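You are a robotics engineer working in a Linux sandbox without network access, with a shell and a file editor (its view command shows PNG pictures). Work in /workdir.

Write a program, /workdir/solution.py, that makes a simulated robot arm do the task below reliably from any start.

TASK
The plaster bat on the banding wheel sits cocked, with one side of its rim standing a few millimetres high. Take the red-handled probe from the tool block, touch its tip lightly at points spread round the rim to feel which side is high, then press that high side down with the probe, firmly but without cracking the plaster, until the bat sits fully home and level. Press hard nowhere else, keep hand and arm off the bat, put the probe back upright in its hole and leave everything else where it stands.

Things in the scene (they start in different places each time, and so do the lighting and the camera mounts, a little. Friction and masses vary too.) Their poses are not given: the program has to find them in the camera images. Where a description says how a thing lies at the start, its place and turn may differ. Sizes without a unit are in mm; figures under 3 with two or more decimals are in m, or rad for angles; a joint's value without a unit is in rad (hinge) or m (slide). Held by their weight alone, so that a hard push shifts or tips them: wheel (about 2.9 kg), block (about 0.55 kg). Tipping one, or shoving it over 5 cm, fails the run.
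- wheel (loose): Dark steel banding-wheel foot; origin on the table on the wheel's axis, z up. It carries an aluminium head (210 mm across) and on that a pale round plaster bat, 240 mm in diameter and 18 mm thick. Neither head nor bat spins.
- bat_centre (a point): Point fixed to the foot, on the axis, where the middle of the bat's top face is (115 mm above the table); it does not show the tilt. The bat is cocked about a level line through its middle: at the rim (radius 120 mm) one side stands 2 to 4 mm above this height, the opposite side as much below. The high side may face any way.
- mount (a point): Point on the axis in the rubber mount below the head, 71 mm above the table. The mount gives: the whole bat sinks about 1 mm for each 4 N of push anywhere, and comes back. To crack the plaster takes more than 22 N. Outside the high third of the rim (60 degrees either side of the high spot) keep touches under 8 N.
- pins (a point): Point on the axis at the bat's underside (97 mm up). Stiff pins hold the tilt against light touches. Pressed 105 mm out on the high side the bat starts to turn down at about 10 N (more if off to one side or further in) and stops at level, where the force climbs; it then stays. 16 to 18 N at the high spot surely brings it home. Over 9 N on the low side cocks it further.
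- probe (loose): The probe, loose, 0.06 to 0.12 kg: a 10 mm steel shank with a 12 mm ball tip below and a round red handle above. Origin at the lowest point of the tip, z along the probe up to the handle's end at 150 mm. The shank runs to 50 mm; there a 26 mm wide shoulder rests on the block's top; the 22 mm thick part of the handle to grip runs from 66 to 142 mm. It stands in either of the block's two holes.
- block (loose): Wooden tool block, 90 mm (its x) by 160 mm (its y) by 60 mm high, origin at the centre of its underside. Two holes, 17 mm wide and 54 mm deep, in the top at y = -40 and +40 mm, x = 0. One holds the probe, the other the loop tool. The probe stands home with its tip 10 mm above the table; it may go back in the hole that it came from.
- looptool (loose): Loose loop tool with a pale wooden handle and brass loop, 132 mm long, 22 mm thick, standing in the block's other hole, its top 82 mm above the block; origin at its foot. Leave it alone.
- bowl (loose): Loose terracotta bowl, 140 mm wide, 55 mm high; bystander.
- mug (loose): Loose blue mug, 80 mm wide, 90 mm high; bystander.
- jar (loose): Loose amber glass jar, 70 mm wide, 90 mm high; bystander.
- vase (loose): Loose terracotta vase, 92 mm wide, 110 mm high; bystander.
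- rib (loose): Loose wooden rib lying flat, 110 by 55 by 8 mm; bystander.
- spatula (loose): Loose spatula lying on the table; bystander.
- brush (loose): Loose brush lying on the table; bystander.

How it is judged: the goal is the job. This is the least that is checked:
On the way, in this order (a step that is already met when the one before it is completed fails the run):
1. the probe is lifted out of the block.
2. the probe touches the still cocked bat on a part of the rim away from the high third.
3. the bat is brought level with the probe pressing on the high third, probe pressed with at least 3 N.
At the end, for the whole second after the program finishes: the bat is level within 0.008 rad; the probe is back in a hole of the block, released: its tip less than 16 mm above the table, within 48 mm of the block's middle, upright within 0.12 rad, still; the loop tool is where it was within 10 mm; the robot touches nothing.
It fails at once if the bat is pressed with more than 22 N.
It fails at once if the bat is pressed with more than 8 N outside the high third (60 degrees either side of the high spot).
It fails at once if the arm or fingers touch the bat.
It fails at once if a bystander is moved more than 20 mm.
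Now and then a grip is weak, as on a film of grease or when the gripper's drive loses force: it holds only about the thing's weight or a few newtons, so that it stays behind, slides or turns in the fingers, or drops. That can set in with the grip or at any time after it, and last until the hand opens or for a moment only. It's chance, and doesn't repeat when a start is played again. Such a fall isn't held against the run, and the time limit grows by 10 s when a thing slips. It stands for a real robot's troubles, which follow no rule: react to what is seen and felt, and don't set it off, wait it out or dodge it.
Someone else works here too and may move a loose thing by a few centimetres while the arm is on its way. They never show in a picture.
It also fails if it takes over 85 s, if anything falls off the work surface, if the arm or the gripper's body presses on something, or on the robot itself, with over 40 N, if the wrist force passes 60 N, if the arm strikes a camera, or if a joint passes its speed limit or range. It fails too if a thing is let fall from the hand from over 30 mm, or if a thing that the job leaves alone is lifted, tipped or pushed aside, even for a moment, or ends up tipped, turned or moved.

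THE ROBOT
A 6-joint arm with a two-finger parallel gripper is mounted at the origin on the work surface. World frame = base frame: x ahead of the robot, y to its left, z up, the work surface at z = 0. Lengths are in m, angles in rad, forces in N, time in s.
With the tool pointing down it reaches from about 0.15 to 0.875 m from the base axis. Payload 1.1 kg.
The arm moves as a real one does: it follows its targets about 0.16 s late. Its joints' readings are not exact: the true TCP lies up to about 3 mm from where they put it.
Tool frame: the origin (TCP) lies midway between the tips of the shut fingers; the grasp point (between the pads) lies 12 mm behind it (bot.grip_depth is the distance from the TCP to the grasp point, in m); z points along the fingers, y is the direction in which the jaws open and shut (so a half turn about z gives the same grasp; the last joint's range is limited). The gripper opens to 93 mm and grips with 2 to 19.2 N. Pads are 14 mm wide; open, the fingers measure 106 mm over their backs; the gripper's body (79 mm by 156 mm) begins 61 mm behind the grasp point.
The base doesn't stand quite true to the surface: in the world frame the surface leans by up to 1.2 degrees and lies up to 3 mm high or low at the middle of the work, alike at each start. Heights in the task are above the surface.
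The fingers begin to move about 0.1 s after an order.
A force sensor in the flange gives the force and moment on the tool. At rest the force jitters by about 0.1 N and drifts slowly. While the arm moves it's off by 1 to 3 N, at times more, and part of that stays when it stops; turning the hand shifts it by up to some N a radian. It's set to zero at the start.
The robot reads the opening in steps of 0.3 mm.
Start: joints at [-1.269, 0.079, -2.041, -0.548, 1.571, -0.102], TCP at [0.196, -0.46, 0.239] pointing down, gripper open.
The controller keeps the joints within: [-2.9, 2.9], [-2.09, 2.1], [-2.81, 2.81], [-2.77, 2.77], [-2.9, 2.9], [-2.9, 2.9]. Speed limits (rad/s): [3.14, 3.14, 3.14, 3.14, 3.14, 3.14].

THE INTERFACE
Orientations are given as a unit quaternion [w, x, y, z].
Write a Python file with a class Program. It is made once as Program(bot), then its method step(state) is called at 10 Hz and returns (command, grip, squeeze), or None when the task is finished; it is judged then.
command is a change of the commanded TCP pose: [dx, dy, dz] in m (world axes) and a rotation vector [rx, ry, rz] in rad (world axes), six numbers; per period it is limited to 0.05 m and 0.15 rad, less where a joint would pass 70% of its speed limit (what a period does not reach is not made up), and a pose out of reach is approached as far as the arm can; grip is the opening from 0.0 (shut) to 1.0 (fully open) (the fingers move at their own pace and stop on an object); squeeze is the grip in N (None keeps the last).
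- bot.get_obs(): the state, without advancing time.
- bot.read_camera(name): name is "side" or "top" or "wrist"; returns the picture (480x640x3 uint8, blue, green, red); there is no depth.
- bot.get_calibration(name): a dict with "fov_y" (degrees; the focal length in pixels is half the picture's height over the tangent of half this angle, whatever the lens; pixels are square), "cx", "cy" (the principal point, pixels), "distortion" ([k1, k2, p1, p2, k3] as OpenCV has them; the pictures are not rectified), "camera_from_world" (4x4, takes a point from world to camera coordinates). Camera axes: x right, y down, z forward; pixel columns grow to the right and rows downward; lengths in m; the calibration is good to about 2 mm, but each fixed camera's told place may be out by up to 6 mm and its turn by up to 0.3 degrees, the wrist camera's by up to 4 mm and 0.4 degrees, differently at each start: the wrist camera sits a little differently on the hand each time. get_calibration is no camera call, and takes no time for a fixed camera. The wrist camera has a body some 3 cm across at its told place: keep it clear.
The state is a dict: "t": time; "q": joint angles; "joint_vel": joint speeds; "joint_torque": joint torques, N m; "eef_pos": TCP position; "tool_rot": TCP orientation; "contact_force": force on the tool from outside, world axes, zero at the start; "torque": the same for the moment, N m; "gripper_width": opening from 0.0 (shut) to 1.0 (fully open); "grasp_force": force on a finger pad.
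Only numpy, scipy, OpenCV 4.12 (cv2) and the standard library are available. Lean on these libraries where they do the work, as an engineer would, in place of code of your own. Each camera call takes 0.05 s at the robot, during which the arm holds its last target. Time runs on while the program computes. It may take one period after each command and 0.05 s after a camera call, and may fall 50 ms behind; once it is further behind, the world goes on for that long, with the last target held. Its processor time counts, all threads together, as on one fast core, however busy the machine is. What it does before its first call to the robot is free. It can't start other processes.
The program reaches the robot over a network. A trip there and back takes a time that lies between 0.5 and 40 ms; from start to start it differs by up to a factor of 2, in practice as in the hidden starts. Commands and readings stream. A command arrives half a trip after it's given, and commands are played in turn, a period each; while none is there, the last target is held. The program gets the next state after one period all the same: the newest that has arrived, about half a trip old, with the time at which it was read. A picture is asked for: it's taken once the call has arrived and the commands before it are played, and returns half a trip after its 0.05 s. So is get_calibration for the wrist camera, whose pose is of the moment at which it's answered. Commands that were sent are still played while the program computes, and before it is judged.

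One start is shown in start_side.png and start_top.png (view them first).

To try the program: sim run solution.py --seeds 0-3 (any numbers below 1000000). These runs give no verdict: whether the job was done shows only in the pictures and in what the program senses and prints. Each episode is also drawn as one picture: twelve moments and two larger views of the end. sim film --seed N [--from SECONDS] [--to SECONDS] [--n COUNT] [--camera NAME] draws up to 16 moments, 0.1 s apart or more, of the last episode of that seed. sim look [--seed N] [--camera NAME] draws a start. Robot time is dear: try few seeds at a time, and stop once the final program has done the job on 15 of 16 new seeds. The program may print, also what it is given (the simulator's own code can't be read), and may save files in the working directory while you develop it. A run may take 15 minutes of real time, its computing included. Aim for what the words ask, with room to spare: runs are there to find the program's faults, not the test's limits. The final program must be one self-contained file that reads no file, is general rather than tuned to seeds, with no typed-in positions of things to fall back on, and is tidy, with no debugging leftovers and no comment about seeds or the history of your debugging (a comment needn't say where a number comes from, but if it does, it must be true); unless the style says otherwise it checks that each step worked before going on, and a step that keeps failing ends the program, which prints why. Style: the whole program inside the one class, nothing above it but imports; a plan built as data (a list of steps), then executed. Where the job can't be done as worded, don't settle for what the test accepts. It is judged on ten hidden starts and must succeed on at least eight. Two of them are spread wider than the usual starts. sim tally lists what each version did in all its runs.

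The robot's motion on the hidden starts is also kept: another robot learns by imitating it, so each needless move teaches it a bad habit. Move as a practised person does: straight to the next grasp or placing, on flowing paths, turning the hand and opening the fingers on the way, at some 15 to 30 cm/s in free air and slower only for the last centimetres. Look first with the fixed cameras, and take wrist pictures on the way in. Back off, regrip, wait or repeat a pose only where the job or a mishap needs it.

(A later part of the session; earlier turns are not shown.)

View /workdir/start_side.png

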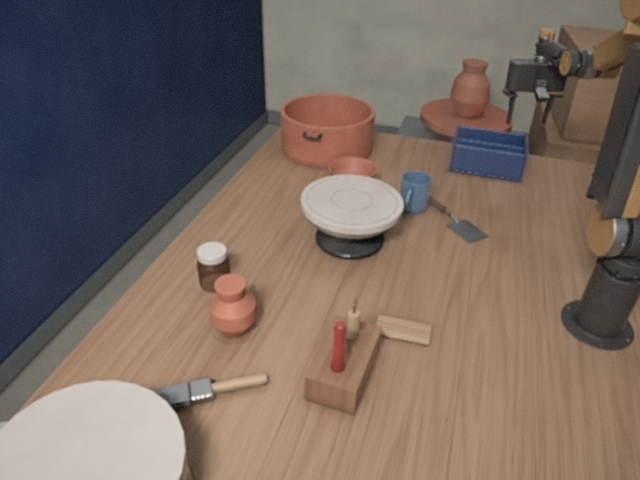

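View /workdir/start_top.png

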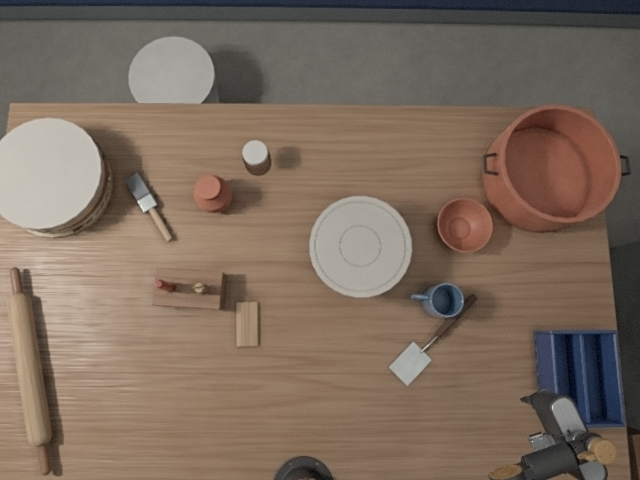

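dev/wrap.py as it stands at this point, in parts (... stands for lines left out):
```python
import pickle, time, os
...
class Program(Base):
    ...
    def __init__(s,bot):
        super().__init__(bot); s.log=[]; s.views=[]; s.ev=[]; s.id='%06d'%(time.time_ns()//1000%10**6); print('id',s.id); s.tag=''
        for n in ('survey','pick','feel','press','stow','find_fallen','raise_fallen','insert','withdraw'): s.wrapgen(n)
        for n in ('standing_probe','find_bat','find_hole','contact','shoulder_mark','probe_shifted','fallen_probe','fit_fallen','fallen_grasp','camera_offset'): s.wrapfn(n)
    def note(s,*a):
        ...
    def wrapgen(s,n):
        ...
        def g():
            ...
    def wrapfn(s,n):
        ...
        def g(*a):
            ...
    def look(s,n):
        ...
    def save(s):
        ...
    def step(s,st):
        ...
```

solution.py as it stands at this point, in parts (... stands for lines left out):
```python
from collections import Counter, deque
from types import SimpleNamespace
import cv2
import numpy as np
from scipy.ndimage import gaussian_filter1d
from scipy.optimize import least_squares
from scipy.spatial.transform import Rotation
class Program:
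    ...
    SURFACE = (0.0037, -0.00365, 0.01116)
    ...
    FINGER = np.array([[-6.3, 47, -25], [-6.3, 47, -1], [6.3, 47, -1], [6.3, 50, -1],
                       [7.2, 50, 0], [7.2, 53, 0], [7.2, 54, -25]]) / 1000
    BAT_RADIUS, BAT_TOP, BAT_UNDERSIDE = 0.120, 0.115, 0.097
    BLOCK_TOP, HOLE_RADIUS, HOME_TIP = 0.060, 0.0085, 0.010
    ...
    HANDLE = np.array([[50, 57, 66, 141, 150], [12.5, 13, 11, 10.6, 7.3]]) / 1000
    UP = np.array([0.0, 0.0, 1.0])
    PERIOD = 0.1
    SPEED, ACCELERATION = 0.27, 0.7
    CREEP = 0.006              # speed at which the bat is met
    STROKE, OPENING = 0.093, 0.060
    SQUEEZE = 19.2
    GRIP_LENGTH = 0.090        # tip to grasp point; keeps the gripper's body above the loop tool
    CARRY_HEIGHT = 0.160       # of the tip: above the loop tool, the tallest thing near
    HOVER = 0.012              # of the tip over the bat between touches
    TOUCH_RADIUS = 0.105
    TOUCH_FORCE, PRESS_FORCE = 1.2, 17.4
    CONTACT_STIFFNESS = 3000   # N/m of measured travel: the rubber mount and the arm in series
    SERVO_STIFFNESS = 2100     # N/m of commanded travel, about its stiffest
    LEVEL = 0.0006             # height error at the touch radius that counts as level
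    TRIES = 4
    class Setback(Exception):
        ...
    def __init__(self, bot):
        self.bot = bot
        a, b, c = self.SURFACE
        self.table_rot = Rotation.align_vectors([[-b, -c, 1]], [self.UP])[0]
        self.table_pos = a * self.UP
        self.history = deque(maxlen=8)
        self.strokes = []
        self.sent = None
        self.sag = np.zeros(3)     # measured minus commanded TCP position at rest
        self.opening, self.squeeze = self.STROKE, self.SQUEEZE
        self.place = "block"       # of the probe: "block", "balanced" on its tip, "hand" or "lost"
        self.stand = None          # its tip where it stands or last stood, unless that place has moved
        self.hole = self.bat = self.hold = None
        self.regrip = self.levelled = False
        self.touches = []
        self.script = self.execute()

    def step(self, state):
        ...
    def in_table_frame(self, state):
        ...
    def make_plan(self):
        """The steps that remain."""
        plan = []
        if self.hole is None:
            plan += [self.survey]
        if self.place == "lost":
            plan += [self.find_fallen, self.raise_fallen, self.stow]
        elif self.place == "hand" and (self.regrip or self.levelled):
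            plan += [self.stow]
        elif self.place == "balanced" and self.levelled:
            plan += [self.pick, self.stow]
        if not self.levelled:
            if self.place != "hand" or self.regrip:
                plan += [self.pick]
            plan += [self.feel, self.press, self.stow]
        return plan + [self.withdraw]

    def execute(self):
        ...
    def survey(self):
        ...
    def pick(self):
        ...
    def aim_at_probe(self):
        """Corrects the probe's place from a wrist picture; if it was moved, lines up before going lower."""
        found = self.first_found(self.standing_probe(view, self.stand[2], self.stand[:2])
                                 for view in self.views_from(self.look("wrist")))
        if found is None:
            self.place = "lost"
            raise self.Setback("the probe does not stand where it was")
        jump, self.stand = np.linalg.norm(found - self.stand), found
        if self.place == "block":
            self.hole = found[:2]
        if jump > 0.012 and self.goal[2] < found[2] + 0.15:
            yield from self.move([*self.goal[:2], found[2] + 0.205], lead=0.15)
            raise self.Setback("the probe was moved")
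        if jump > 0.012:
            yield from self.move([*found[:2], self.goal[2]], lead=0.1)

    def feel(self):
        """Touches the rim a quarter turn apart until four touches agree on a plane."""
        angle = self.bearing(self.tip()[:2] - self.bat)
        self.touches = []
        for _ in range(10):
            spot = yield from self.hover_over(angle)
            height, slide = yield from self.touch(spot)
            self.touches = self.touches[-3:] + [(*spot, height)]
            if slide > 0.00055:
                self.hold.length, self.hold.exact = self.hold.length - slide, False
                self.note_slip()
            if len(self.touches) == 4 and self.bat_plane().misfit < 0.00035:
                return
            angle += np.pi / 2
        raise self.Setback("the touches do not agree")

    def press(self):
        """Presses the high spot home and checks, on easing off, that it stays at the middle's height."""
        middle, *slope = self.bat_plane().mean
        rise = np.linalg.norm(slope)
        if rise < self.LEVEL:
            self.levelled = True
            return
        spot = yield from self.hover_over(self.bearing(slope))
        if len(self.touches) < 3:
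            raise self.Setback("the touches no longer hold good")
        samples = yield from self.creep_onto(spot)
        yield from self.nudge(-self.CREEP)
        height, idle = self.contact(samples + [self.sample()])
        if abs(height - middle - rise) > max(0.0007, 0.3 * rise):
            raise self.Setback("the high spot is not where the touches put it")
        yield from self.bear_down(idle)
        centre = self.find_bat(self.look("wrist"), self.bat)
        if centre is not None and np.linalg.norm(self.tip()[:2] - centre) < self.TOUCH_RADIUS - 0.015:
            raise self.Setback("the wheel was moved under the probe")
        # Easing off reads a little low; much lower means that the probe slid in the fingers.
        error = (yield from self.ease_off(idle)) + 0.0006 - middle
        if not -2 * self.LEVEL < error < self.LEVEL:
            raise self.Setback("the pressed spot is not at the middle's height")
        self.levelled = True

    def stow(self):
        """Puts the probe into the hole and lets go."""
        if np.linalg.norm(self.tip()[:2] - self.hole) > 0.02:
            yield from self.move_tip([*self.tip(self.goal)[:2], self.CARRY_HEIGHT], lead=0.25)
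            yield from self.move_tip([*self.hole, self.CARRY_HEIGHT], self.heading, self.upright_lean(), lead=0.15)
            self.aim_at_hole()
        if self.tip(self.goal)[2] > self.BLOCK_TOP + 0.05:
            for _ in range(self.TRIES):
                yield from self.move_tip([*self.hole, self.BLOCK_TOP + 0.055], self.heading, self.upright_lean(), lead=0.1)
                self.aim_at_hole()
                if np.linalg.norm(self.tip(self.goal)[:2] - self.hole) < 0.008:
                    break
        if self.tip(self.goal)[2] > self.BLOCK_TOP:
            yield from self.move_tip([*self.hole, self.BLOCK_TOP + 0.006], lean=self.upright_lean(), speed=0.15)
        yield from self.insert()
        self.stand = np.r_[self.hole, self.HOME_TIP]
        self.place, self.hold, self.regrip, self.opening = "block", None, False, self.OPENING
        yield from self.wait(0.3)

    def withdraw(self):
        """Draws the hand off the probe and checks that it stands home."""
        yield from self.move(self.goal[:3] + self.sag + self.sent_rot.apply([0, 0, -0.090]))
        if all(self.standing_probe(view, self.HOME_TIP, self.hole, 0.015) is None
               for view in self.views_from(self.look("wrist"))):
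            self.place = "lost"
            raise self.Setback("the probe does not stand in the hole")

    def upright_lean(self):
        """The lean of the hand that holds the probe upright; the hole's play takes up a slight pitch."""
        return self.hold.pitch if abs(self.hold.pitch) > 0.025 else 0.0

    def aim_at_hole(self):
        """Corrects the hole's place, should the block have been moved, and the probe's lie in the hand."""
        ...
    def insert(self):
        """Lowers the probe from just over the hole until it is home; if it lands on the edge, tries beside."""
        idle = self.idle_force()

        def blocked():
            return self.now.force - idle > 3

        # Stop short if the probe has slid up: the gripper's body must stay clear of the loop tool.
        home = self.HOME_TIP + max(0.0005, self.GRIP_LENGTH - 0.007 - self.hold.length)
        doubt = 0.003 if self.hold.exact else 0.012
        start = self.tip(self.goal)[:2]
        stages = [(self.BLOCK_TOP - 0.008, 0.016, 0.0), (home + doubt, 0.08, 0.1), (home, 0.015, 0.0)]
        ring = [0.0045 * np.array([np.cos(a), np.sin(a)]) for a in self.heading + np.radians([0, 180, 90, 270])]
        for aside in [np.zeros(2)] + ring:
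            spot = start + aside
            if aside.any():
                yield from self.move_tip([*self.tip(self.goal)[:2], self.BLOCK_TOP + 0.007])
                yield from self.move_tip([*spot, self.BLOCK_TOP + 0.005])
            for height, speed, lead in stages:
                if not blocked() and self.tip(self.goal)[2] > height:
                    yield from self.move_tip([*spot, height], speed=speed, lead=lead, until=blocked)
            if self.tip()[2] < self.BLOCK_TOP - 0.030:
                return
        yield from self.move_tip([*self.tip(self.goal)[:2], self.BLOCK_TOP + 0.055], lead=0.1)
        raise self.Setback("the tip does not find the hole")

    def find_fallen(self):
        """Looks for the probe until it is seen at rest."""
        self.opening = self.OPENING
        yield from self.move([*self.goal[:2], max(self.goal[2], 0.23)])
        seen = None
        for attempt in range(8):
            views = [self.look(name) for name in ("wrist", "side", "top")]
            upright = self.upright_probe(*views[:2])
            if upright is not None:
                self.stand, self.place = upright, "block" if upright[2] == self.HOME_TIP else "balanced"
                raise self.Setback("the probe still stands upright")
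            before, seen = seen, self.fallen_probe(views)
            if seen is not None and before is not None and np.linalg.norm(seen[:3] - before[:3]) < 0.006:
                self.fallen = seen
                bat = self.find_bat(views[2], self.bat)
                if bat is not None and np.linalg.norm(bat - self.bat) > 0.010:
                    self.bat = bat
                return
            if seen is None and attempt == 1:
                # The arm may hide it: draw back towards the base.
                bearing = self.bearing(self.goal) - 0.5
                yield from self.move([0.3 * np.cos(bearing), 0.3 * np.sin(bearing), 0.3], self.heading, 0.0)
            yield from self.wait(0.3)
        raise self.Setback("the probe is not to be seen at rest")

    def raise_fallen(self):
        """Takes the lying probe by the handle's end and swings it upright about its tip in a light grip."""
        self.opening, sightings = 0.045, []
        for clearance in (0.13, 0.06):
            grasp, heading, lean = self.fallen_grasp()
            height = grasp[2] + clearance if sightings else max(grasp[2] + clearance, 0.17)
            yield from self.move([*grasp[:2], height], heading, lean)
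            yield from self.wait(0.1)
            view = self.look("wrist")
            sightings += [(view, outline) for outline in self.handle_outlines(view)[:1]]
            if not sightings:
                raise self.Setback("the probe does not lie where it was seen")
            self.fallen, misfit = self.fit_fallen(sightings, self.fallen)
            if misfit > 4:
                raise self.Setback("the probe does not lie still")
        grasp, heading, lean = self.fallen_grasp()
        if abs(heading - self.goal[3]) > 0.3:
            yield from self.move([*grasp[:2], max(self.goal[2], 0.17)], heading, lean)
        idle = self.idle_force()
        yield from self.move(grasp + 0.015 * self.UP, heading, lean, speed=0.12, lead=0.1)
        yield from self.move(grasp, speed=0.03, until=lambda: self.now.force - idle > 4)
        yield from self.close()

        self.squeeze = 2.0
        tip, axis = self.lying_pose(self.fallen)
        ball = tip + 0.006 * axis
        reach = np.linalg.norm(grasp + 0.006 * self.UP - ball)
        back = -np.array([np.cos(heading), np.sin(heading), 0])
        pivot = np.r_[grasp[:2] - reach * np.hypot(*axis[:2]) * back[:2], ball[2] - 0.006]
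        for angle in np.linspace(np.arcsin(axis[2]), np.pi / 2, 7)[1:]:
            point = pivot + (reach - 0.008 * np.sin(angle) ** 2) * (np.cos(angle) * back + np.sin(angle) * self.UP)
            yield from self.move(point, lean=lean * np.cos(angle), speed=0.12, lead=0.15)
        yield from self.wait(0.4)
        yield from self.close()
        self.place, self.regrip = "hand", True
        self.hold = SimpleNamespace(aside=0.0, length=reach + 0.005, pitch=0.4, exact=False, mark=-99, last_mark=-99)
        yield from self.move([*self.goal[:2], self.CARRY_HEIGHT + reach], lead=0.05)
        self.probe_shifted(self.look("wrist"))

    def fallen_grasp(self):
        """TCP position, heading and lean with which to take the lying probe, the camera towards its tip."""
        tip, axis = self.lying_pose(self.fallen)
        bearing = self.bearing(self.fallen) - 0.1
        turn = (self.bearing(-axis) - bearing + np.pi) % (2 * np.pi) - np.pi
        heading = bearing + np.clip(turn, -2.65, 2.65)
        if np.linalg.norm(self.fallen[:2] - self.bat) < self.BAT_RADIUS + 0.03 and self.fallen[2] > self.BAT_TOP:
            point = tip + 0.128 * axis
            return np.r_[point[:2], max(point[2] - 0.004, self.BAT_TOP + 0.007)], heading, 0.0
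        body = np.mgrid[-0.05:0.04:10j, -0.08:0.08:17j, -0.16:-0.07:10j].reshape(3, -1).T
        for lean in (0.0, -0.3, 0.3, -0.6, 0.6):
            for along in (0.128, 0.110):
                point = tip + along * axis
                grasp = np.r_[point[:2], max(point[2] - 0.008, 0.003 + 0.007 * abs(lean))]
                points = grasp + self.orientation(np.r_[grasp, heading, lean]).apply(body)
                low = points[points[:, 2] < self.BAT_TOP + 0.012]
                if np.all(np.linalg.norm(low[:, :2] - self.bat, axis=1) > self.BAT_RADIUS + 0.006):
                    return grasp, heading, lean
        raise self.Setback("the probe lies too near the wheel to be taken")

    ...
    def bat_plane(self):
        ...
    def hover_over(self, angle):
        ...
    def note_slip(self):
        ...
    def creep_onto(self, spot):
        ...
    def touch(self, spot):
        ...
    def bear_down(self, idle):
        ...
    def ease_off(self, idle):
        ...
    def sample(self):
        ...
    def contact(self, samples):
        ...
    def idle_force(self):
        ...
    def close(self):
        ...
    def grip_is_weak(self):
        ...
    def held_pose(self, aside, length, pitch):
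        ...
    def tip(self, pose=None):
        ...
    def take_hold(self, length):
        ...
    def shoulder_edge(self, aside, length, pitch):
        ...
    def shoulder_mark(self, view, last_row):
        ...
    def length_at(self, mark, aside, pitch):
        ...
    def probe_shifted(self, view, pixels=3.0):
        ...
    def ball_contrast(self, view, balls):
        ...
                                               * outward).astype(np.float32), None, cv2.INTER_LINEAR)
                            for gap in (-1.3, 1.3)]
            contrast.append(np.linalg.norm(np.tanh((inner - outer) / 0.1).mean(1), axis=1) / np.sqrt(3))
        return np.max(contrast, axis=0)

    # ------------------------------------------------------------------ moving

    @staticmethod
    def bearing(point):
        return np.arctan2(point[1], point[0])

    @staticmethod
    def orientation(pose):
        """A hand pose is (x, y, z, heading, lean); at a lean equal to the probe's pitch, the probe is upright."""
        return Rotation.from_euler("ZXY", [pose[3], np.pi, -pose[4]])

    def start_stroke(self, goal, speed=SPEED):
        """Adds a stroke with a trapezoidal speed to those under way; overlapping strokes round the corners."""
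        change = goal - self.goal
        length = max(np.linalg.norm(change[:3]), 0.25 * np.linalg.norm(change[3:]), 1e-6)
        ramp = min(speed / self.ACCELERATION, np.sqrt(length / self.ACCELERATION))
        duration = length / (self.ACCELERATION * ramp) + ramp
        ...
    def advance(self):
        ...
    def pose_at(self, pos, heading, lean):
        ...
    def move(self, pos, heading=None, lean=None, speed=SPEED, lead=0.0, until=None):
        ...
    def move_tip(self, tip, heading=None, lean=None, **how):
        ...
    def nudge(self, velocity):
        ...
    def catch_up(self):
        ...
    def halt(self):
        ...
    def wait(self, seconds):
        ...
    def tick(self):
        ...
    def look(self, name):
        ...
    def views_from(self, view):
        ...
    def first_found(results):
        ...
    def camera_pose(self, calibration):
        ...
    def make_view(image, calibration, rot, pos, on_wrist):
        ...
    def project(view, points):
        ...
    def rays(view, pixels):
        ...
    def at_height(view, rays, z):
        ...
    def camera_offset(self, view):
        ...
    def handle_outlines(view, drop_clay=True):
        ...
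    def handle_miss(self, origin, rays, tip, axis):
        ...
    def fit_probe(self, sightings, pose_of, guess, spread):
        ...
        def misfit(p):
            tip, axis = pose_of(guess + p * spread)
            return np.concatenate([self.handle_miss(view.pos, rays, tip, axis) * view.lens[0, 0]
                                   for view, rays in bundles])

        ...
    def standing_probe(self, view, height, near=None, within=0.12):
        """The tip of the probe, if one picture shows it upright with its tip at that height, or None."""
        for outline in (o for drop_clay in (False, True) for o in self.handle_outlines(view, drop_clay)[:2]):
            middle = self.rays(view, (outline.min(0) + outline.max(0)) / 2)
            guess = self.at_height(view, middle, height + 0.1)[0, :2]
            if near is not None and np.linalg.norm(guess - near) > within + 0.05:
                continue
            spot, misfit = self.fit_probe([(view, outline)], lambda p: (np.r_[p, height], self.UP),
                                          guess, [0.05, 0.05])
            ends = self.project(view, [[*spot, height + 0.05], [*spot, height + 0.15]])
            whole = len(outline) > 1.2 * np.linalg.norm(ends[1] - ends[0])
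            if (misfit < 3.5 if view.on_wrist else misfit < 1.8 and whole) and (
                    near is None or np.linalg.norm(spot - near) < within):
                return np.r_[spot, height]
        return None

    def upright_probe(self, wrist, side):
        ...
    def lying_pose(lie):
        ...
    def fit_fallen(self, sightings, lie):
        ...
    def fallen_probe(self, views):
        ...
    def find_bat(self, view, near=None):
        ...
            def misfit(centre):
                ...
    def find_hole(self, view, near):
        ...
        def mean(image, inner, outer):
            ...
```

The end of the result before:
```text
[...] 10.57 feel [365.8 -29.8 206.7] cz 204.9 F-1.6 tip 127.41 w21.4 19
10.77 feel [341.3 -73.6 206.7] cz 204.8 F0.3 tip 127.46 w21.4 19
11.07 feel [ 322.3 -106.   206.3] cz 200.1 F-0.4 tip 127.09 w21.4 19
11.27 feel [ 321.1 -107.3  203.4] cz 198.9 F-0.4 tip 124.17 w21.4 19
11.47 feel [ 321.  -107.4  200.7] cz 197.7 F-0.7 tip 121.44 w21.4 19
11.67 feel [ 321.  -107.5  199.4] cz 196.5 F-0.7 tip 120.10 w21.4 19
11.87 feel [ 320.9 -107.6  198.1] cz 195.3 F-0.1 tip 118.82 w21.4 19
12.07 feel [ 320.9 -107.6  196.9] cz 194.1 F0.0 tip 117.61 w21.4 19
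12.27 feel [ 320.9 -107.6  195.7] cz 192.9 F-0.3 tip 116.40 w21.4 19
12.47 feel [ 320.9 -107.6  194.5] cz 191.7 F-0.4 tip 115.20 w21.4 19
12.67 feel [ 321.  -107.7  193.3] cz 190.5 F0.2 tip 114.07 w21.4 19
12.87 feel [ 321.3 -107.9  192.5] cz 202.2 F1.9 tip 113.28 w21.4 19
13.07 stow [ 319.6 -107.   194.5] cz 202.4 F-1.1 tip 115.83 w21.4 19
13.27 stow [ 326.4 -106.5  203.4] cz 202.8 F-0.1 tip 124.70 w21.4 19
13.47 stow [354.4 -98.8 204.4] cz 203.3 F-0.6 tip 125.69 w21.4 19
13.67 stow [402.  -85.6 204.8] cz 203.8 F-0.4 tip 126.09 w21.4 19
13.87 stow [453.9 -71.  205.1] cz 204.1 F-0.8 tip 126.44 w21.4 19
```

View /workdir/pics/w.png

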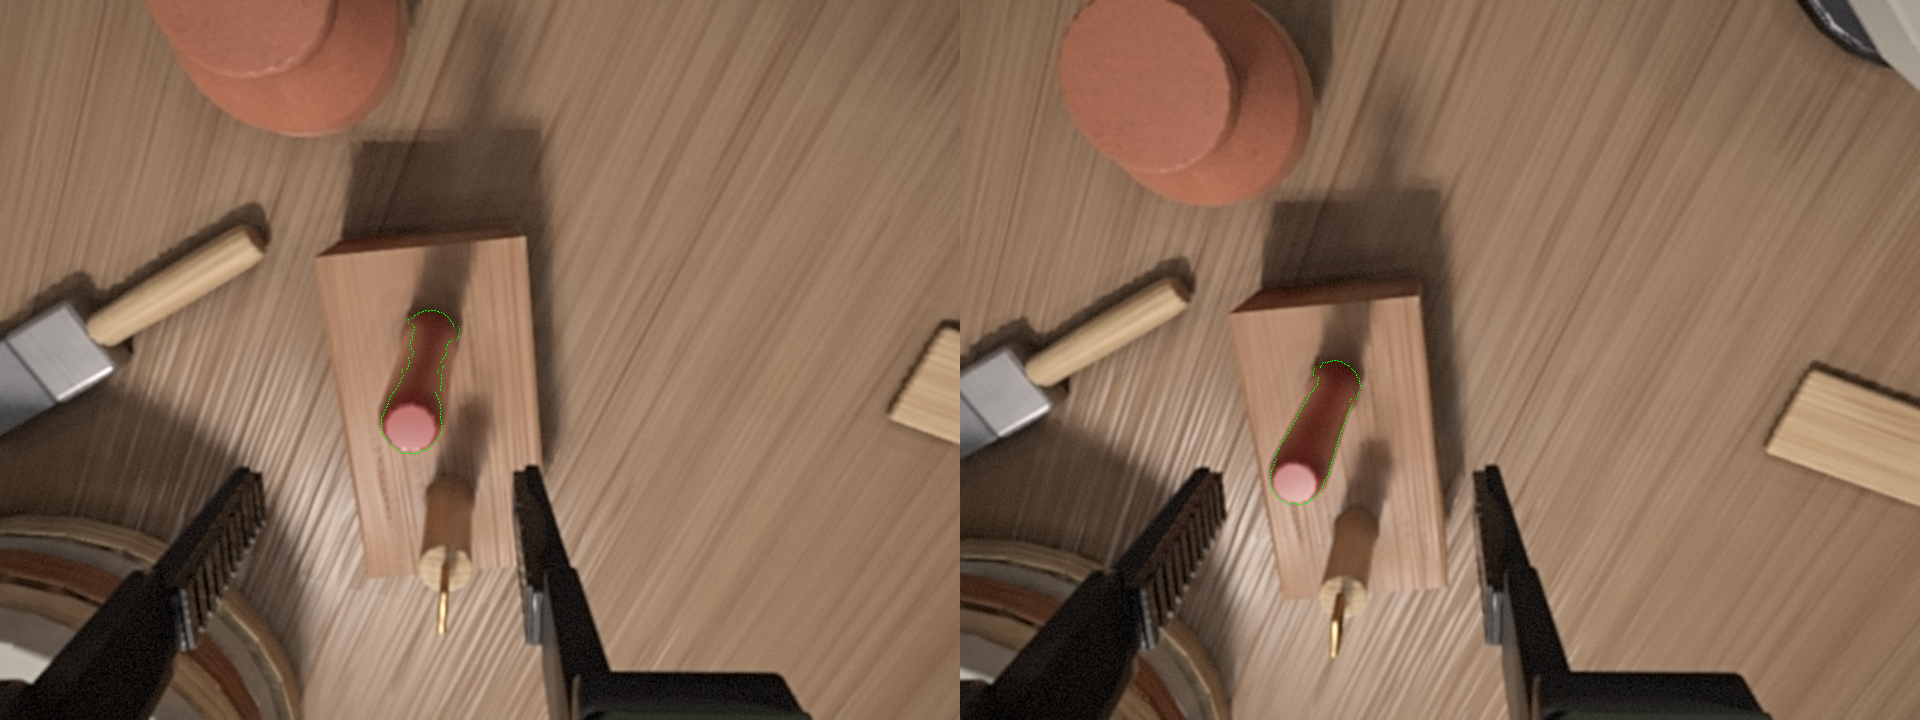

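```bash
cd /workdir; python3 - <<'E'
s=open('solution.py').read()
def rep(a,b):
    global s
    assert s.count(a)==1,(a,s.count(a));s=s.replace(a,b)
rep("1.2, 17.4","1.2, 17.1")
rep("        self.touches = []\n        self.script","        self.touches = []          # (x, y, height), with (x, y) a unit vector from the bat's centre\n        self.pressed = None        # the side that has been pressed, as such a vector\n        self.script")
rep('''        if rise < self.LEVEL:
            self.levelled = True''','''        # A bat that is home sits a trace past level; that is no new high side.
        past_level = self.pressed is not None and self.pressed @ slope < 0.5 * rise
        if rise < (1.6 if past_level else 1) * self.LEVEL:
            self.levelled = True''')
rep('''        yield from self.bear_down(idle)
''','''        self.pressed = spot
        yield from self.bear_down(idle)
''')
rep('''            return np.concatenate([self.handle_miss(view.pos, rays, tip, axis) * view.lens[0, 0]
                                   for view, rays in bundles])
''','''            miss = np.concatenate([self.handle_miss(view.pos, rays, tip, axis) * view.lens[0, 0]
                                   for view, rays in bundles])
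            # Reflections eat into the outline, so points well inside the handle count for less.
            return np.maximum(miss, 0.3 * miss - 1)
''')
a=s.index("            ends = self.project(view, [[*spot");b=s.index("                return np.r_[spot, height]")
s=s[:a]+'''            ends = np.clip(self.project(view, [[*spot, height + 0.05], [*spot, height + 0.15]]), 0, [640, 450])
            whole = np.linalg.norm(np.ptp(outline, axis=0)) > 0.9 * np.linalg.norm(ends[1] - ends[0])
            close = near is None or np.linalg.norm(spot - near) < within
            if whole and close and misfit < (3.0 if view.on_wrist else 1.6):
'''+s[b:]
rep('''        found = self.first_found(self.standing_probe(view, self.stand[2], self.stand[:2])
                                 for view in self.views_from(self.look("wrist")))
        if found is None:
            self.place = "lost"
            raise self.Setback("the probe does not stand where it was")
''','''        found = self.standing_probe(self.look("wrist"), self.stand[2], self.stand[:2])
        if found is None:
            found = self.standing_probe(self.look("side"), self.stand[2], self.stand[:2])
            if found is None:
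                self.place = "lost"
                raise self.Setback("the probe does not stand where it was")
            if np.linalg.norm(found - self.stand) < 0.018:
                return             # within the side camera's own error
''')
rep('''[*self.hole, self.BLOCK_TOP + 0.006], lean=self.upright_lean(), speed=0.15)''','''[*self.hole, self.BLOCK_TOP + 0.003 + self.length_doubt()],
                                     lean=self.upright_lean(), speed=0.15)''')
rep('''        doubt = 0.003 if self.hold.exact else 0.012
''','')
rep("(home + doubt, 0.08, 0.1)","(home + self.length_doubt(), 0.08, 0.1)")
rep('''    def upright_lean(self):''','''    def length_doubt(self):
        return 0.003 if self.hold.exact else 0.011

    def upright_lean(self):''')
rep('''                yield from self.move_tip([*self.tip(self.goal)[:2], self.BLOCK_TOP + 0.007])
                yield from self.move_tip([*spot, self.BLOCK_TOP + 0.005])
''','''                clear = max(self.tip()[2], self.BLOCK_TOP) + 0.005
                yield from self.move_tip([*self.tip(self.goal)[:2], clear])
                yield from self.move_tip([*spot, clear])
                yield from self.wait(0.2)
''')
rep('''        yield from self.move([*self.goal[:2], max(self.goal[2], 0.23)])''','''        over_bat = np.linalg.norm(self.goal[:2] - self.bat) < self.BAT_RADIUS + 0.03
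        yield from self.move([*self.goal[:2], max(self.goal[2], 0.32 if over_bat else 0.23)])''')
rep('''        bearing = self.bearing(self.fallen) - 0.1
        turn = (self.bearing(-axis) - bearing + np.pi) % (2 * np.pi) - np.pi
        heading = bearing + np.clip(turn, -2.65, 2.65)
''','''        # The hand is set 51 mm aside from the plane of the arm; the last joint turns 2.9 rad from that plane.
        arm = self.bearing(tip + 0.128 * axis) - np.arcsin(0.051 / np.linalg.norm(self.fallen[:2]))
        heading = arm + np.clip(self.wrapped(self.bearing(-axis) - arm), -2.8, 2.8)
''')
rep('''    @staticmethod
    def orientation(''','''    @staticmethod
    def wrapped(angle):
        return (angle + np.pi) % (2 * np.pi) - np.pi

    @staticmethod
    def orientation(''')
rep('''            plan += [self.find_fallen, self.raise_fallen, self.stow]''','''            plan += [self.find_fallen, self.grip_fallen, self.raise_fallen, self.stow]''')
rep('''    def raise_fallen(self):
        """Takes the lying probe by the handle's end and swings it upright about its tip in a light grip."""''','''    def grip_fallen(self):
        """Grips the lying probe near the handle's end."""''')
a=s.index("        self.squeeze = 2.0");b=s.index("        ball = tip + 0.006")
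s=s[:a].rstrip("\n")+'''
        askew = self.wrapped(self.fallen[3] + np.pi - heading)
        if abs(askew) > 0.05:
            # The last joint could not line the hand up with the probe: turn the probe on the table instead.
            yield from self.move(grasp + 0.002 * self.UP, heading - askew - 0.15 * np.sign(askew))
            self.opening = 0.045
            yield from self.wait(0.4)
            raise self.Setback("the probe had to be turned first")

    def raise_fallen(self):
        """Swings the gripped probe upright about its tip, letting it turn in a light grip."""
        self.squeeze = 2.0
        grasp, heading, lean = self.goal[:3] + self.sag, *self.goal[3:]
        tip, axis = self.lying_pose(self.fallen)
'''+s[b:]
open('solution.py','w').write(s)
w=open('dev/wrap.py').read()
w=w.replace("'raise_fallen',","'raise_fallen','grip_fallen',")
open('dev/wrap.py','w').write(w)
E
cat > dev/t8.py <<'E'
import sys;sys.path.insert(0,'.')
import pickle,numpy as np,glob,time
from types import SimpleNamespace as N
from solution import Program
P=Program(N(grip_depth=.0115))
for f in sorted(glob.glob('data/r_*')):
    d=pickle.load(open(f,'rb'));V=d['views'][:5]
    if len(V)<5: continue
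    r=[P.standing_probe(v[3],.01) for v in V]
    print(f[7:13],[None if x is None else ((x-r[4])[:2]*1e3).round(1).tolist() for x in r] if r[4] is not None else r)
E
python3 dev/t8.py; cat -n solution.py | sed -n 1,420p
```

```text
003890 [[-1.8, 2.2], [4.0, -3.8], [0.4, -0.2], [0.5, 1.2], [0.0, 0.0]]
020951 [[0.8, -3.0], [2.8, -4.2], [-0.5, -0.5], [0.2, 1.4], [0.0, 0.0]]
113719 [[-3.3, 7.2], [1.4, -2.4], [-0.1, -0.7], [0.3, 1.5], [0.0, 0.0]]
147088 [[3.1, -4.5], [2.5, -3.8], [-0.2, 0.0], [0.1, 1.7], [0.0, 0.0]]
152112 [[-0.6, -2.8], [-2.1, -3.7], [0.3, 1.2], [0.2, 1.3], [0.0, 0.0]]
209072 [None, [-3.5, 1.4], [-0.1, 1.6], [-0.6, 1.1], [0.0, 0.0]]
218288 [None, [-1.2, 1.1], [0.7, 2.3], [0.3, 0.8], [0.0, 0.0]]
229969 [[-0.2, -2.1], [1.7, -0.7], [-0.4, -0.3], [-0.2, 1.7], [0.0, 0.0]]
237976 [[-1.1, -4.6], [2.7, -1.1], [-0.6, 0.5], [-0.2, 1.7], [0.0, 0.0]]
243356 [[-0.0, -6.1], [5.7, -4.6], [-0.1, 0.7], [0.2, 2.3], [0.0, 0.0]]
255112 [[7.6, -0.1], [8.7, 3.1], [-0.7, 0.7], [-0.4, 1.3], [0.0, 0.0]]
311241 [None, [8.0, -3.6], [0.4, 1.2], [0.4, 1.1], [0.0, 0.0]]
316036 [[3.9, 0.5], [0.7, -6.5], [-0.5, -0.8], [0.1, 1.1], [0.0, 0.0]]
323213 [[9.1, 0.1], [3.5, 7.4], [-0.4, -0.3], [-0.4, 0.6], [0.0, 0.0]]
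361961 [[-1.1, -4.4], [2.7, -0.9], [-0.3, 1.7], [-0.2, 1.6], [0.0, 0.0]]
387434 [None, [0.4, -2.9], [1.0, 1.3], [1.1, 1.4], [0.0, 0.0]]
448309 [[4.0, -2.5], [-0.6, -9.5], [-0.1, 1.1], [-0.5, 1.5], [0.0, 0.0]]
471671 [[0.7, -3.2], [0.5, 4.5], [0.0, -0.4], [0.6, 2.1], [0.0, 0.0]]
512945 [[-4.4, 5.8], [3.7, -9.6], [1.4, 2.5], [0.1, 1.4], [0.0, 0.0]]
513239 [[-0.7, -2.7], [-2.2, -3.6], [0.1, 1.3], [0.2, 1.5], [0.0, 0.0]]
562595 [[-5.8, -3.3], [7.1, -7.4], [-0.7, 1.1], [-0.7, 1.0], [0.0, 0.0]]
566744 [[-1.4, -4.1], [4.4, -6.8], [0.4, 1.8], [0.2, 1.5], [0.0, 0.0]]
593056 [[1.5, -0.3], [2.1, 3.5], [0.2, 0.4], [-0.1, 1.5], [0.0, 0.0]]
640348 [[7.5, -0.6], [-1.2, 2.1], [0.4, -0.3], [0.6, 1.6], [0.0, 0.0]]
674014 [[-1.3, -4.2], [4.5, -6.9], [-0.2, 0.7], [0.4, 1.5], [0.0, 0.0]]
706051 [[1.7, -5.3], [-0.8, -4.2], [0.0, 1.6], [0.3, 1.6], [0.0, 0.0]]
730434 [None, [-3.5, 1.3], [-0.6, 1.0], [-0.6, 1.0], [0.0, 0.0]]
757518 [None, [0.8, -6.4], [-1.1, -0.6], [-0.5, 1.6], [0.0, 0.0]]
765510 [[9.0, 0.3], [3.5, 7.6], [-0.5, -0.1], [-0.5, 0.9], [0.0, 0.0]]
805489 [[-8.3, 15.6], [-0.2, 0.2], [-2.4, 12.2], [-3.9, 11.1], [0.0, 0.0]]
970715 [[-1.0, -6.8], [6.2, -10.6], [-0.4, 0.2], [-0.2, 1.2], [0.0, 0.0]]
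991859 [[3.2, 1.5], [5.2, -0.7], [0.3, -0.4], [0.7, 1.4], [0.0, 0.0]]
     1	from collections import Counter, deque
     2	from types import SimpleNamespace
     3	
     4	import cv2
     5	import numpy as np
     6	from scipy.ndimage import gaussian_filter1d
     7	from scipy.optimize import least_squares
     8	from scipy.spatial.transform import Rotation
     9	
    10	
    11	class Program:
    12	    """Levels the cocked plaster bat with the probe and puts the probe back.
    13	
    14	    All geometry is in the table frame: the world frame tipped to lie in the work surface.
    15	    A probe pose is a pair (tip, axis), the axis pointing from the tip to the handle's end.
    16	    """
    17	
    18	    # Calibration of the base, measured by touching the table: z = a + b x + c y.
    19	    SURFACE = (0.0037, -0.00365, 0.01116)
    20	    # Outline of one open fingertip in the tool frame, as the wrist camera sees it.
    21	    FINGER = np.array([[-6.3, 47, -25], [-6.3, 47, -1], [6.3, 47, -1], [6.3, 50, -1],
    22	                       [7.2, 50, 0], [7.2, 53, 0], [7.2, 54, -25]]) / 1000
    23	
    24	    BAT_RADIUS, BAT_TOP, BAT_UNDERSIDE = 0.120, 0.115, 0.097
    25	    BLOCK_TOP, HOLE_RADIUS, HOME_TIP = 0.060, 0.0085, 0.010
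    26	    # The red handle's profile: distances from the tip, and radii there.
    27	    HANDLE = np.array([[50, 57, 66, 141, 150], [12.5, 13, 11, 10.6, 7.3]]) / 1000
    28	    UP = np.array([0.0, 0.0, 1.0])
    29	    PERIOD = 0.1
    30	    SPEED, ACCELERATION = 0.27, 0.7
    31	    CREEP = 0.006              # speed at which the bat is met
    32	    STROKE, OPENING = 0.093, 0.060
    33	    SQUEEZE = 19.2
    34	    GRIP_LENGTH = 0.090        # tip to grasp point; keeps the gripper's body above the loop tool
    35	    CARRY_HEIGHT = 0.160       # of the tip: above the loop tool, the tallest thing near
    36	    HOVER = 0.012              # of the tip over the bat between touches
    37	    TOUCH_RADIUS = 0.105
    38	    TOUCH_FORCE, PRESS_FORCE = 1.2, 17.1
    39	    CONTACT_STIFFNESS = 3000   # N/m of measured travel: the rubber mount and the arm in series
    40	    SERVO_STIFFNESS = 2100     # N/m of commanded travel, about its stiffest
    41	    LEVEL = 0.0006             # height error at the touch radius that counts as level
    42	    TRIES = 4
    43	
    44	    class Setback(Exception):
    45	        """A step did not work; the plan is made anew from what is known now."""
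    46	
    47	    def __init__(self, bot):
    48	        self.bot = bot
    49	        a, b, c = self.SURFACE
    50	        self.table_rot = Rotation.align_vectors([[-b, -c, 1]], [self.UP])[0]
    51	        self.table_pos = a * self.UP
    52	        self.history = deque(maxlen=8)
    53	        self.strokes = []
    54	        self.sent = None
    55	        self.sag = np.zeros(3)     # measured minus commanded TCP position at rest
    56	        self.opening, self.squeeze = self.STROKE, self.SQUEEZE
    57	        self.place = "block"       # of the probe: "block", "balanced" on its tip, "hand" or "lost"
    58	        self.stand = None          # its tip where it stands or last stood, unless that place has moved
    59	        self.hole = self.bat = self.hold = None
    60	        self.regrip = self.levelled = False
    61	        self.touches = []          # (x, y, height), with (x, y) a unit vector from the bat's centre
    62	        self.pressed = None        # the side that has been pressed, as such a vector
    63	        self.script = self.execute()
    64	
    65	    def step(self, state):
    66	        self.now = self.in_table_frame(state)
    67	        self.history.append(self.now)
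    68	        if self.sent is None:
    69	            x, y, _ = self.now.rot.apply([1, 0, 0])
    70	            self.heading = np.arctan2(y, x)
    71	            self.sent = self.goal = np.r_[self.now.pos, self.heading, 0]
    72	            self.sent_rot = self.now.rot
    73	        if next(self.script, "finished") == "finished":
    74	            return None
    75	        pose = self.advance()
    76	        rot = self.orientation(pose)
    77	        change = [pose[:3] - self.sent[:3], (rot * self.sent_rot.inv()).as_rotvec()]
    78	        self.sent, self.sent_rot = pose, rot
    79	        return self.table_rot.apply(change).ravel(), self.opening / self.STROKE, self.squeeze
    80	
    81	    def in_table_frame(self, state):
    82	        back = self.table_rot.inv()
    83	        return SimpleNamespace(t=state["t"], pos=back.apply(state["eef_pos"] - self.table_pos),
    84	                               rot=back * Rotation.from_quat(np.roll(state["tool_rot"], -1)),
    85	                               force=back.apply(state["contact_force"])[2], pad_force=state["grasp_force"],
    86	                               width=state["gripper_width"] * self.STROKE)
    87	
    88	    # ------------------------------------------------------------------ the plan
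    89	
    90	    def make_plan(self):
    91	        """The steps that remain."""
    92	        plan = []
    93	        if self.hole is None:
    94	            plan += [self.survey]
    95	        if self.place == "lost":
    96	            plan += [self.find_fallen, self.grip_fallen, self.raise_fallen, self.stow]
    97	        elif self.place == "hand" and (self.regrip or self.levelled):
    98	            plan += [self.stow]
    99	        elif self.place == "balanced" and self.levelled:
   100	            plan += [self.pick, self.stow]
   101	        if not self.levelled:
   102	            if self.place != "hand" or self.regrip:
   103	                plan += [self.pick]
   104	            plan += [self.feel, self.press, self.stow]
   105	        return plan + [self.withdraw]
   106	
   107	    def execute(self):
   108	        failures = Counter()
   109	        plan = self.make_plan()
   110	        while plan:
   111	            action = plan.pop(0)
   112	            try:
   113	                yield from action()
   114	            except self.Setback as setback:
   115	                self.halt()
   116	                failures[action] += 1
   117	                print(f"{action.__name__}: {setback}")
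   118	                if failures[action] >= self.TRIES:
   119	                    print(f"Giving up: {action.__name__} failed {self.TRIES} times.")
   120	                    return
   121	                plan = self.make_plan()
   122	        print("Done: the bat is level and the probe is back in the block.")
   123	
   124	    # ------------------------------------------------------------------ the steps
   125	
   126	    def survey(self):
   127	        """Finds the probe and the bat with the fixed cameras and calibrates the wrist camera."""
   128	        yield
   129	        top, side = self.look("top"), self.look("side")
   130	        calibration = self.bot.get_calibration("wrist")
   131	        rot, pos = self.camera_pose(calibration)
   132	        back = self.now.rot.inv()
   133	        self.wrist = self.make_view(self.bot.read_camera("wrist"), calibration, back * rot,
   134	                                    back.apply(pos - self.now.pos), True)
   135	        self.wrist.pos = self.wrist.pos + self.camera_offset(self.wrist)
   136	        self.bat = self.first_found(self.find_bat(view) for view in (top, side))
   137	        if self.bat is None:
   138	            raise self.Setback("the bat is not to be seen")
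   139	        self.stand = self.first_found(self.standing_probe(view, self.HOME_TIP) for view in (side, top))
   140	        if self.stand is None:
   141	            raise self.Setback("the probe is not to be seen")
   142	        self.hole = self.stand[:2]
   143	        # The handle is round, so the hand need only turn as far as the last joint's range demands.
   144	        self.heading = np.clip(self.heading, self.bearing(self.hole) - 2.3, self.bearing(self.bat) + 1.9)
   145	
   146	    def pick(self):
   147	        """Grips the standing probe from above and lifts it out."""
   148	        grasp = (self.GRIP_LENGTH - self.bot.grip_depth) * self.UP
   149	        self.opening = self.OPENING
   150	        if self.goal[4] != 0:
   151	            yield from self.move(self.goal[:3] + self.sent_rot.apply([0, 0, -0.045]), lead=0.15)
   152	        if np.linalg.norm(self.goal[:2] - self.stand[:2]) > 0.012 or self.goal[2] > self.stand[2] + 0.19:
   153	            yield from self.move(self.stand + 0.205 * self.UP, self.heading, 0.0, lead=0.15)
   154	            yield from self.aim_at_probe()
   155	            yield from self.move(self.stand + 0.165 * self.UP, lead=0.15)
   156	            yield from self.aim_at_probe()
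   157	        yield from self.move(self.stand + grasp, self.heading, 0.0)
   158	        yield from self.aim_at_probe()
   159	        if np.linalg.norm(self.goal[:3] + self.sag - self.stand - grasp) > 0.0017:
   160	            yield from self.move(self.stand + grasp)
   161	        yield from self.close()
   162	        self.sag = self.now.pos - self.sent[:3]
   163	        self.take_hold(self.now.pos[2] + self.bot.grip_depth - self.stand[2])
   164	        yield from self.move_tip([*self.tip()[:2], self.CARRY_HEIGHT], lead=0.05, until=self.grip_is_weak)
   165	        if self.probe_shifted(self.look("wrist")) or self.grip_is_weak():
   166	            self.regrip = True
   167	            raise self.Setback("the grip gives way on the way up")
   168	
   169	    def aim_at_probe(self):
   170	        """Corrects the probe's place from a wrist picture; if it was moved, lines up before going lower."""
   171	        found = self.standing_probe(self.look("wrist"), self.stand[2], self.stand[:2])
   172	        if found is None:
   173	            found = self.standing_probe(self.look("side"), self.stand[2], self.stand[:2])
   174	            if found is None:
   175	                self.place = "lost"
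   176	                raise self.Setback("the probe does not stand where it was")
   177	            if np.linalg.norm(found - self.stand) < 0.018:
   178	                return             # within the side camera's own error
   179	        jump, self.stand = np.linalg.norm(found - self.stand), found
   180	        if self.place == "block":
   181	            self.hole = found[:2]
   182	        if jump > 0.012 and self.goal[2] < found[2] + 0.15:
   183	            yield from self.move([*self.goal[:2], found[2] + 0.205], lead=0.15)
   184	            raise self.Setback("the probe was moved")
   185	        if jump > 0.012:
   186	            yield from self.move([*found[:2], self.goal[2]], lead=0.1)
   187	
   188	    def feel(self):
   189	        """Touches the rim a quarter turn apart until four touches agree on a plane."""
   190	        angle = self.bearing(self.tip()[:2] - self.bat)
   191	        self.touches = []
   192	        for _ in range(10):
   193	            spot = yield from self.hover_over(angle)
   194	            height, slide = yield from self.touch(spot)
   195	            self.touches = self.touches[-3:] + [(*spot, height)]
   196	            if slide > 0.00055:
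   197	                self.hold.length, self.hold.exact = self.hold.length - slide, False
   198	                self.note_slip()
   199	            if len(self.touches) == 4 and self.bat_plane().misfit < 0.00035:
   200	                return
   201	            angle += np.pi / 2
   202	        raise self.Setback("the touches do not agree")
   203	
   204	    def press(self):
   205	        """Presses the high spot home and checks, on easing off, that it stays at the middle's height."""
   206	        middle, *slope = self.bat_plane().mean
   207	        rise = np.linalg.norm(slope)
   208	        # A bat that is home sits a trace past level; that is no new high side.
   209	        past_level = self.pressed is not None and self.pressed @ slope < 0.5 * rise
   210	        if rise < (1.6 if past_level else 1) * self.LEVEL:
   211	            self.levelled = True
   212	            return
   213	        spot = yield from self.hover_over(self.bearing(slope))
   214	        if len(self.touches) < 3:
   215	            raise self.Setback("the touches no longer hold good")
   216	        samples = yield from self.creep_onto(spot)
   217	        yield from self.nudge(-self.CREEP)
   218	        height, idle = self.contact(samples + [self.sample()])
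   219	        if abs(height - middle - rise) > max(0.0007, 0.3 * rise):
   220	            raise self.Setback("the high spot is not where the touches put it")
   221	        self.pressed = spot
   222	        yield from self.bear_down(idle)
   223	        centre = self.find_bat(self.look("wrist"), self.bat)
   224	        if centre is not None and np.linalg.norm(self.tip()[:2] - centre) < self.TOUCH_RADIUS - 0.015:
   225	            raise self.Setback("the wheel was moved under the probe")
   226	        # Easing off reads a little low; much lower means that the probe slid in the fingers.
   227	        error = (yield from self.ease_off(idle)) + 0.0006 - middle
   228	        if not -2 * self.LEVEL < error < self.LEVEL:
   229	            raise self.Setback("the pressed spot is not at the middle's height")
   230	        self.levelled = True
   231	
   232	    def stow(self):
   233	        """Puts the probe into the hole and lets go."""
   234	        if np.linalg.norm(self.tip()[:2] - self.hole) > 0.02:
   235	            yield from self.move_tip([*self.tip(self.goal)[:2], self.CARRY_HEIGHT], lead=0.25)
   236	            yield from self.move_tip([*self.hole, self.CARRY_HEIGHT], self.heading, self.upright_lean(), lead=0.15)
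   237	            self.aim_at_hole()
   238	        if self.tip(self.goal)[2] > self.BLOCK_TOP + 0.05:
   239	            for _ in range(self.TRIES):
   240	                yield from self.move_tip([*self.hole, self.BLOCK_TOP + 0.055], self.heading, self.upright_lean(), lead=0.1)
   241	                self.aim_at_hole()
   242	                if np.linalg.norm(self.tip(self.goal)[:2] - self.hole) < 0.008:
   243	                    break
   244	        if self.tip(self.goal)[2] > self.BLOCK_TOP:
   245	            yield from self.move_tip([*self.hole, self.BLOCK_TOP + 0.003 + self.length_doubt()],
   246	                                     lean=self.upright_lean(), speed=0.15)
   247	        yield from self.insert()
   248	        self.stand = np.r_[self.hole, self.HOME_TIP]
   249	        self.place, self.hold, self.regrip, self.opening = "block", None, False, self.OPENING
   250	        yield from self.wait(0.3)
   251	
   252	    def withdraw(self):
   253	        """Draws the hand off the probe and checks that it stands home."""
   254	        yield from self.move(self.goal[:3] + self.sag + self.sent_rot.apply([0, 0, -0.090]))
   255	        if all(self.standing_probe(view, self.HOME_TIP, self.hole, 0.015) is None
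   256	               for view in self.views_from(self.look("wrist"))):
   257	            self.place = "lost"
   258	            raise self.Setback("the probe does not stand in the hole")
   259	
   260	    def length_doubt(self):
   261	        return 0.003 if self.hold.exact else 0.011
   262	
   263	    def upright_lean(self):
   264	        """The lean of the hand that holds the probe upright; the hole's play takes up a slight pitch."""
   265	        return self.hold.pitch if abs(self.hold.pitch) > 0.025 else 0.0
   266	
   267	    def aim_at_hole(self):
   268	        """Corrects the hole's place, should the block have been moved, and the probe's lie in the hand."""
   269	        view = self.look("wrist")
   270	        self.probe_shifted(view)
   271	        found = self.first_found(self.find_hole(v, self.hole) for v in self.views_from(view))
   272	        # The place from which the probe was taken is known better than the dark spot shows it.
   273	        if found is not None and (self.stand is None or np.linalg.norm(found - self.hole) > 0.006):
   274	            self.hole, self.stand = found, None
   275	
   276	    def insert(self):
   277	        """Lowers the probe from just over the hole until it is home; if it lands on the edge, tries beside."""
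   278	        idle = self.idle_force()
   279	
   280	        def blocked():
   281	            return self.now.force - idle > 3
   282	
   283	        # Stop short if the probe has slid up: the gripper's body must stay clear of the loop tool.
   284	        home = self.HOME_TIP + max(0.0005, self.GRIP_LENGTH - 0.007 - self.hold.length)
   285	        start = self.tip(self.goal)[:2]
   286	        stages = [(self.BLOCK_TOP - 0.008, 0.016, 0.0), (home + self.length_doubt(), 0.08, 0.1), (home, 0.015, 0.0)]
   287	        ring = [0.0045 * np.array([np.cos(a), np.sin(a)]) for a in self.heading + np.radians([0, 180, 90, 270])]
   288	        for aside in [np.zeros(2)] + ring:
   289	            spot = start + aside
   290	            if aside.any():
   291	                clear = max(self.tip()[2], self.BLOCK_TOP) + 0.005
   292	                yield from self.move_tip([*self.tip(self.goal)[:2], clear])
   293	                yield from self.move_tip([*spot, clear])
   294	                yield from self.wait(0.2)
   295	            for height, speed, lead in stages:
   296	                if not blocked() and self.tip(self.goal)[2] > height:
   297	                    yield from self.move_tip([*spot, height], speed=speed, lead=lead, until=blocked)
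   298	            if self.tip()[2] < self.BLOCK_TOP - 0.030:
   299	                return
   300	        yield from self.move_tip([*self.tip(self.goal)[:2], self.BLOCK_TOP + 0.055], lead=0.1)
   301	        raise self.Setback("the tip does not find the hole")
   302	
   303	    def find_fallen(self):
   304	        """Looks for the probe until it is seen at rest."""
   305	        self.opening = self.OPENING
   306	        over_bat = np.linalg.norm(self.goal[:2] - self.bat) < self.BAT_RADIUS + 0.03
   307	        yield from self.move([*self.goal[:2], max(self.goal[2], 0.32 if over_bat else 0.23)])
   308	        seen = None
   309	        for attempt in range(8):
   310	            views = [self.look(name) for name in ("wrist", "side", "top")]
   311	            upright = self.upright_probe(*views[:2])
   312	            if upright is not None:
   313	                self.stand, self.place = upright, "block" if upright[2] == self.HOME_TIP else "balanced"
   314	                raise self.Setback("the probe still stands upright")
   315	            before, seen = seen, self.fallen_probe(views)
   316	            if seen is not None and before is not None and np.linalg.norm(seen[:3] - before[:3]) < 0.006:
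   317	                self.fallen = seen
   318	                bat = self.find_bat(views[2], self.bat)
   319	                if bat is not None and np.linalg.norm(bat - self.bat) > 0.010:
   320	                    self.bat = bat
   321	                return
   322	            if seen is None and attempt == 1:
   323	                # The arm may hide it: draw back towards the base.
   324	                bearing = self.bearing(self.goal) - 0.5
   325	                yield from self.move([0.3 * np.cos(bearing), 0.3 * np.sin(bearing), 0.3], self.heading, 0.0)
   326	            yield from self.wait(0.3)
   327	        raise self.Setback("the probe is not to be seen at rest")
   328	
   329	    def grip_fallen(self):
   330	        """Grips the lying probe near the handle's end."""
   331	        self.opening, sightings = 0.045, []
   332	        for clearance in (0.13, 0.06):
   333	            grasp, heading, lean = self.fallen_grasp()
   334	            height = grasp[2] + clearance if sightings else max(grasp[2] + clearance, 0.17)
   335	            yield from self.move([*grasp[:2], height], heading, lean)
   336	            yield from self.wait(0.1)
   337	            view = self.look("wrist")
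   338	            sightings += [(view, outline) for outline in self.handle_outlines(view)[:1]]
   339	            if not sightings:
   340	                raise self.Setback("the probe does not lie where it was seen")
   341	            self.fallen, misfit = self.fit_fallen(sightings, self.fallen)
   342	            if misfit > 4:
   343	                raise self.Setback("the probe does not lie still")
   344	        grasp, heading, lean = self.fallen_grasp()
   345	        if abs(heading - self.goal[3]) > 0.3:
   346	            yield from self.move([*grasp[:2], max(self.goal[2], 0.17)], heading, lean)
   347	        idle = self.idle_force()
   348	        yield from self.move(grasp + 0.015 * self.UP, heading, lean, speed=0.12, lead=0.1)
   349	        yield from self.move(grasp, speed=0.03, until=lambda: self.now.force - idle > 4)
   350	        yield from self.close()
   351	        askew = self.wrapped(self.fallen[3] + np.pi - heading)
   352	        if abs(askew) > 0.05:
   353	            # The last joint could not line the hand up with the probe: turn the probe on the table instead.
   354	            yield from self.move(grasp + 0.002 * self.UP, heading - askew - 0.15 * np.sign(askew))
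   355	            self.opening = 0.045
   356	            yield from self.wait(0.4)
   357	            raise self.Setback("the probe had to be turned first")
   358	
   359	    def raise_fallen(self):
   360	        """Swings the gripped probe upright about its tip, letting it turn in a light grip."""
   361	        self.squeeze = 2.0
   362	        grasp, heading, lean = self.goal[:3] + self.sag, *self.goal[3:]
   363	        tip, axis = self.lying_pose(self.fallen)
   364	        ball = tip + 0.006 * axis
   365	        reach = np.linalg.norm(grasp + 0.006 * self.UP - ball)
   366	        back = -np.array([np.cos(heading), np.sin(heading), 0])
   367	        pivot = np.r_[grasp[:2] - reach * np.hypot(*axis[:2]) * back[:2], ball[2] - 0.006]
   368	        for angle in np.linspace(np.arcsin(axis[2]), np.pi / 2, 7)[1:]:
   369	            point = pivot + (reach - 0.008 * np.sin(angle) ** 2) * (np.cos(angle) * back + np.sin(angle) * self.UP)
   370	            yield from self.move(point, lean=lean * np.cos(angle), speed=0.12, lead=0.15)
   371	        yield from self.wait(0.4)
   372	        yield from self.close()
   373	        self.place, self.regrip = "hand", True
   374	        self.hold = SimpleNamespace(aside=0.0, length=reach + 0.005, pitch=0.4, exact=False, mark=-99, last_mark=-99)
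   375	        yield from self.move([*self.goal[:2], self.CARRY_HEIGHT + reach], lead=0.05)
   376	        self.probe_shifted(self.look("wrist"))
   377	
   378	    def fallen_grasp(self):
   379	        """TCP position, heading and lean with which to take the lying probe, the camera towards its tip."""
   380	        tip, axis = self.lying_pose(self.fallen)
   381	        # The hand is set 51 mm aside from the plane of the arm; the last joint turns 2.9 rad from that plane.
   382	        arm = self.bearing(tip + 0.128 * axis) - np.arcsin(0.051 / np.linalg.norm(self.fallen[:2]))
   383	        heading = arm + np.clip(self.wrapped(self.bearing(-axis) - arm), -2.8, 2.8)
   384	        if np.linalg.norm(self.fallen[:2] - self.bat) < self.BAT_RADIUS + 0.03 and self.fallen[2] > self.BAT_TOP:
   385	            point = tip + 0.128 * axis
   386	            return np.r_[point[:2], max(point[2] - 0.004, self.BAT_TOP + 0.007)], heading, 0.0
   387	        body = np.mgrid[-0.05:0.04:10j, -0.08:0.08:17j, -0.16:-0.07:10j].reshape(3, -1).T
   388	        for lean in (0.0, -0.3, 0.3, -0.6, 0.6):
   389	            for along in (0.128, 0.110):
   390	                point = tip + along * axis
   391	                grasp = np.r_[point[:2], max(point[2] - 0.008, 0.003 + 0.007 * abs(lean))]
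   392	                points = grasp + self.orientation(np.r_[grasp, heading, lean]).apply(body)
   393	                low = points[points[:, 2] < self.BAT_TOP + 0.012]
   394	                if np.all(np.linalg.norm(low[:, :2] - self.bat, axis=1) > self.BAT_RADIUS + 0.006):
   395	                    return grasp, heading, lean
   396	        raise self.Setback("the probe lies too near the wheel to be taken")
   397	
   398	    # ------------------------------------------------------------------ touching the bat
   399	
   400	    def bat_plane(self):
   401	        """The bat's plane from the touches so far: (middle height, rise along x, rise along y) at the touch radius."""
   402	        spread = np.array([0.001 if self.hold.exact else 0.003, 0.0018, 0.0018])
   403	        touches = np.reshape(self.touches, (-1, 3))
   404	        rows, noise = np.c_[np.ones(len(touches)), touches[:, :2]], 0.0002
   405	        covariance = np.linalg.inv(rows.T @ rows / noise ** 2 + np.diag(spread ** -2))
   406	        mean = covariance @ rows.T @ (touches[:, 2] - self.BAT_TOP) / noise ** 2 + [self.BAT_TOP, 0, 0]
   407	        return SimpleNamespace(mean=mean, covariance=covariance,
   408	                               misfit=np.max(abs(rows @ mean - touches[:, 2]), initial=0))
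   409	
   410	    def hover_over(self, angle):
   411	        """Carries the tip over the rim, looking at the bat and the probe on the way in.
   412	
   413	        Returns the spot as a unit vector from the bat's centre."""
   414	        spot = np.array([np.cos(angle), np.sin(angle)])
   415	        hover = self.BAT_TOP + self.HOVER
   416	        if self.tip(self.goal)[2] < hover - 0.004:
   417	            yield from self.move_tip([*self.tip(self.goal)[:2], hover])
   418	        for _ in range(self.TRIES):
   419	            aim = self.bat + self.TOUCH_RADIUS * spot
   420	            if self.tip(self.goal)[2] > hover + 0.02:
```

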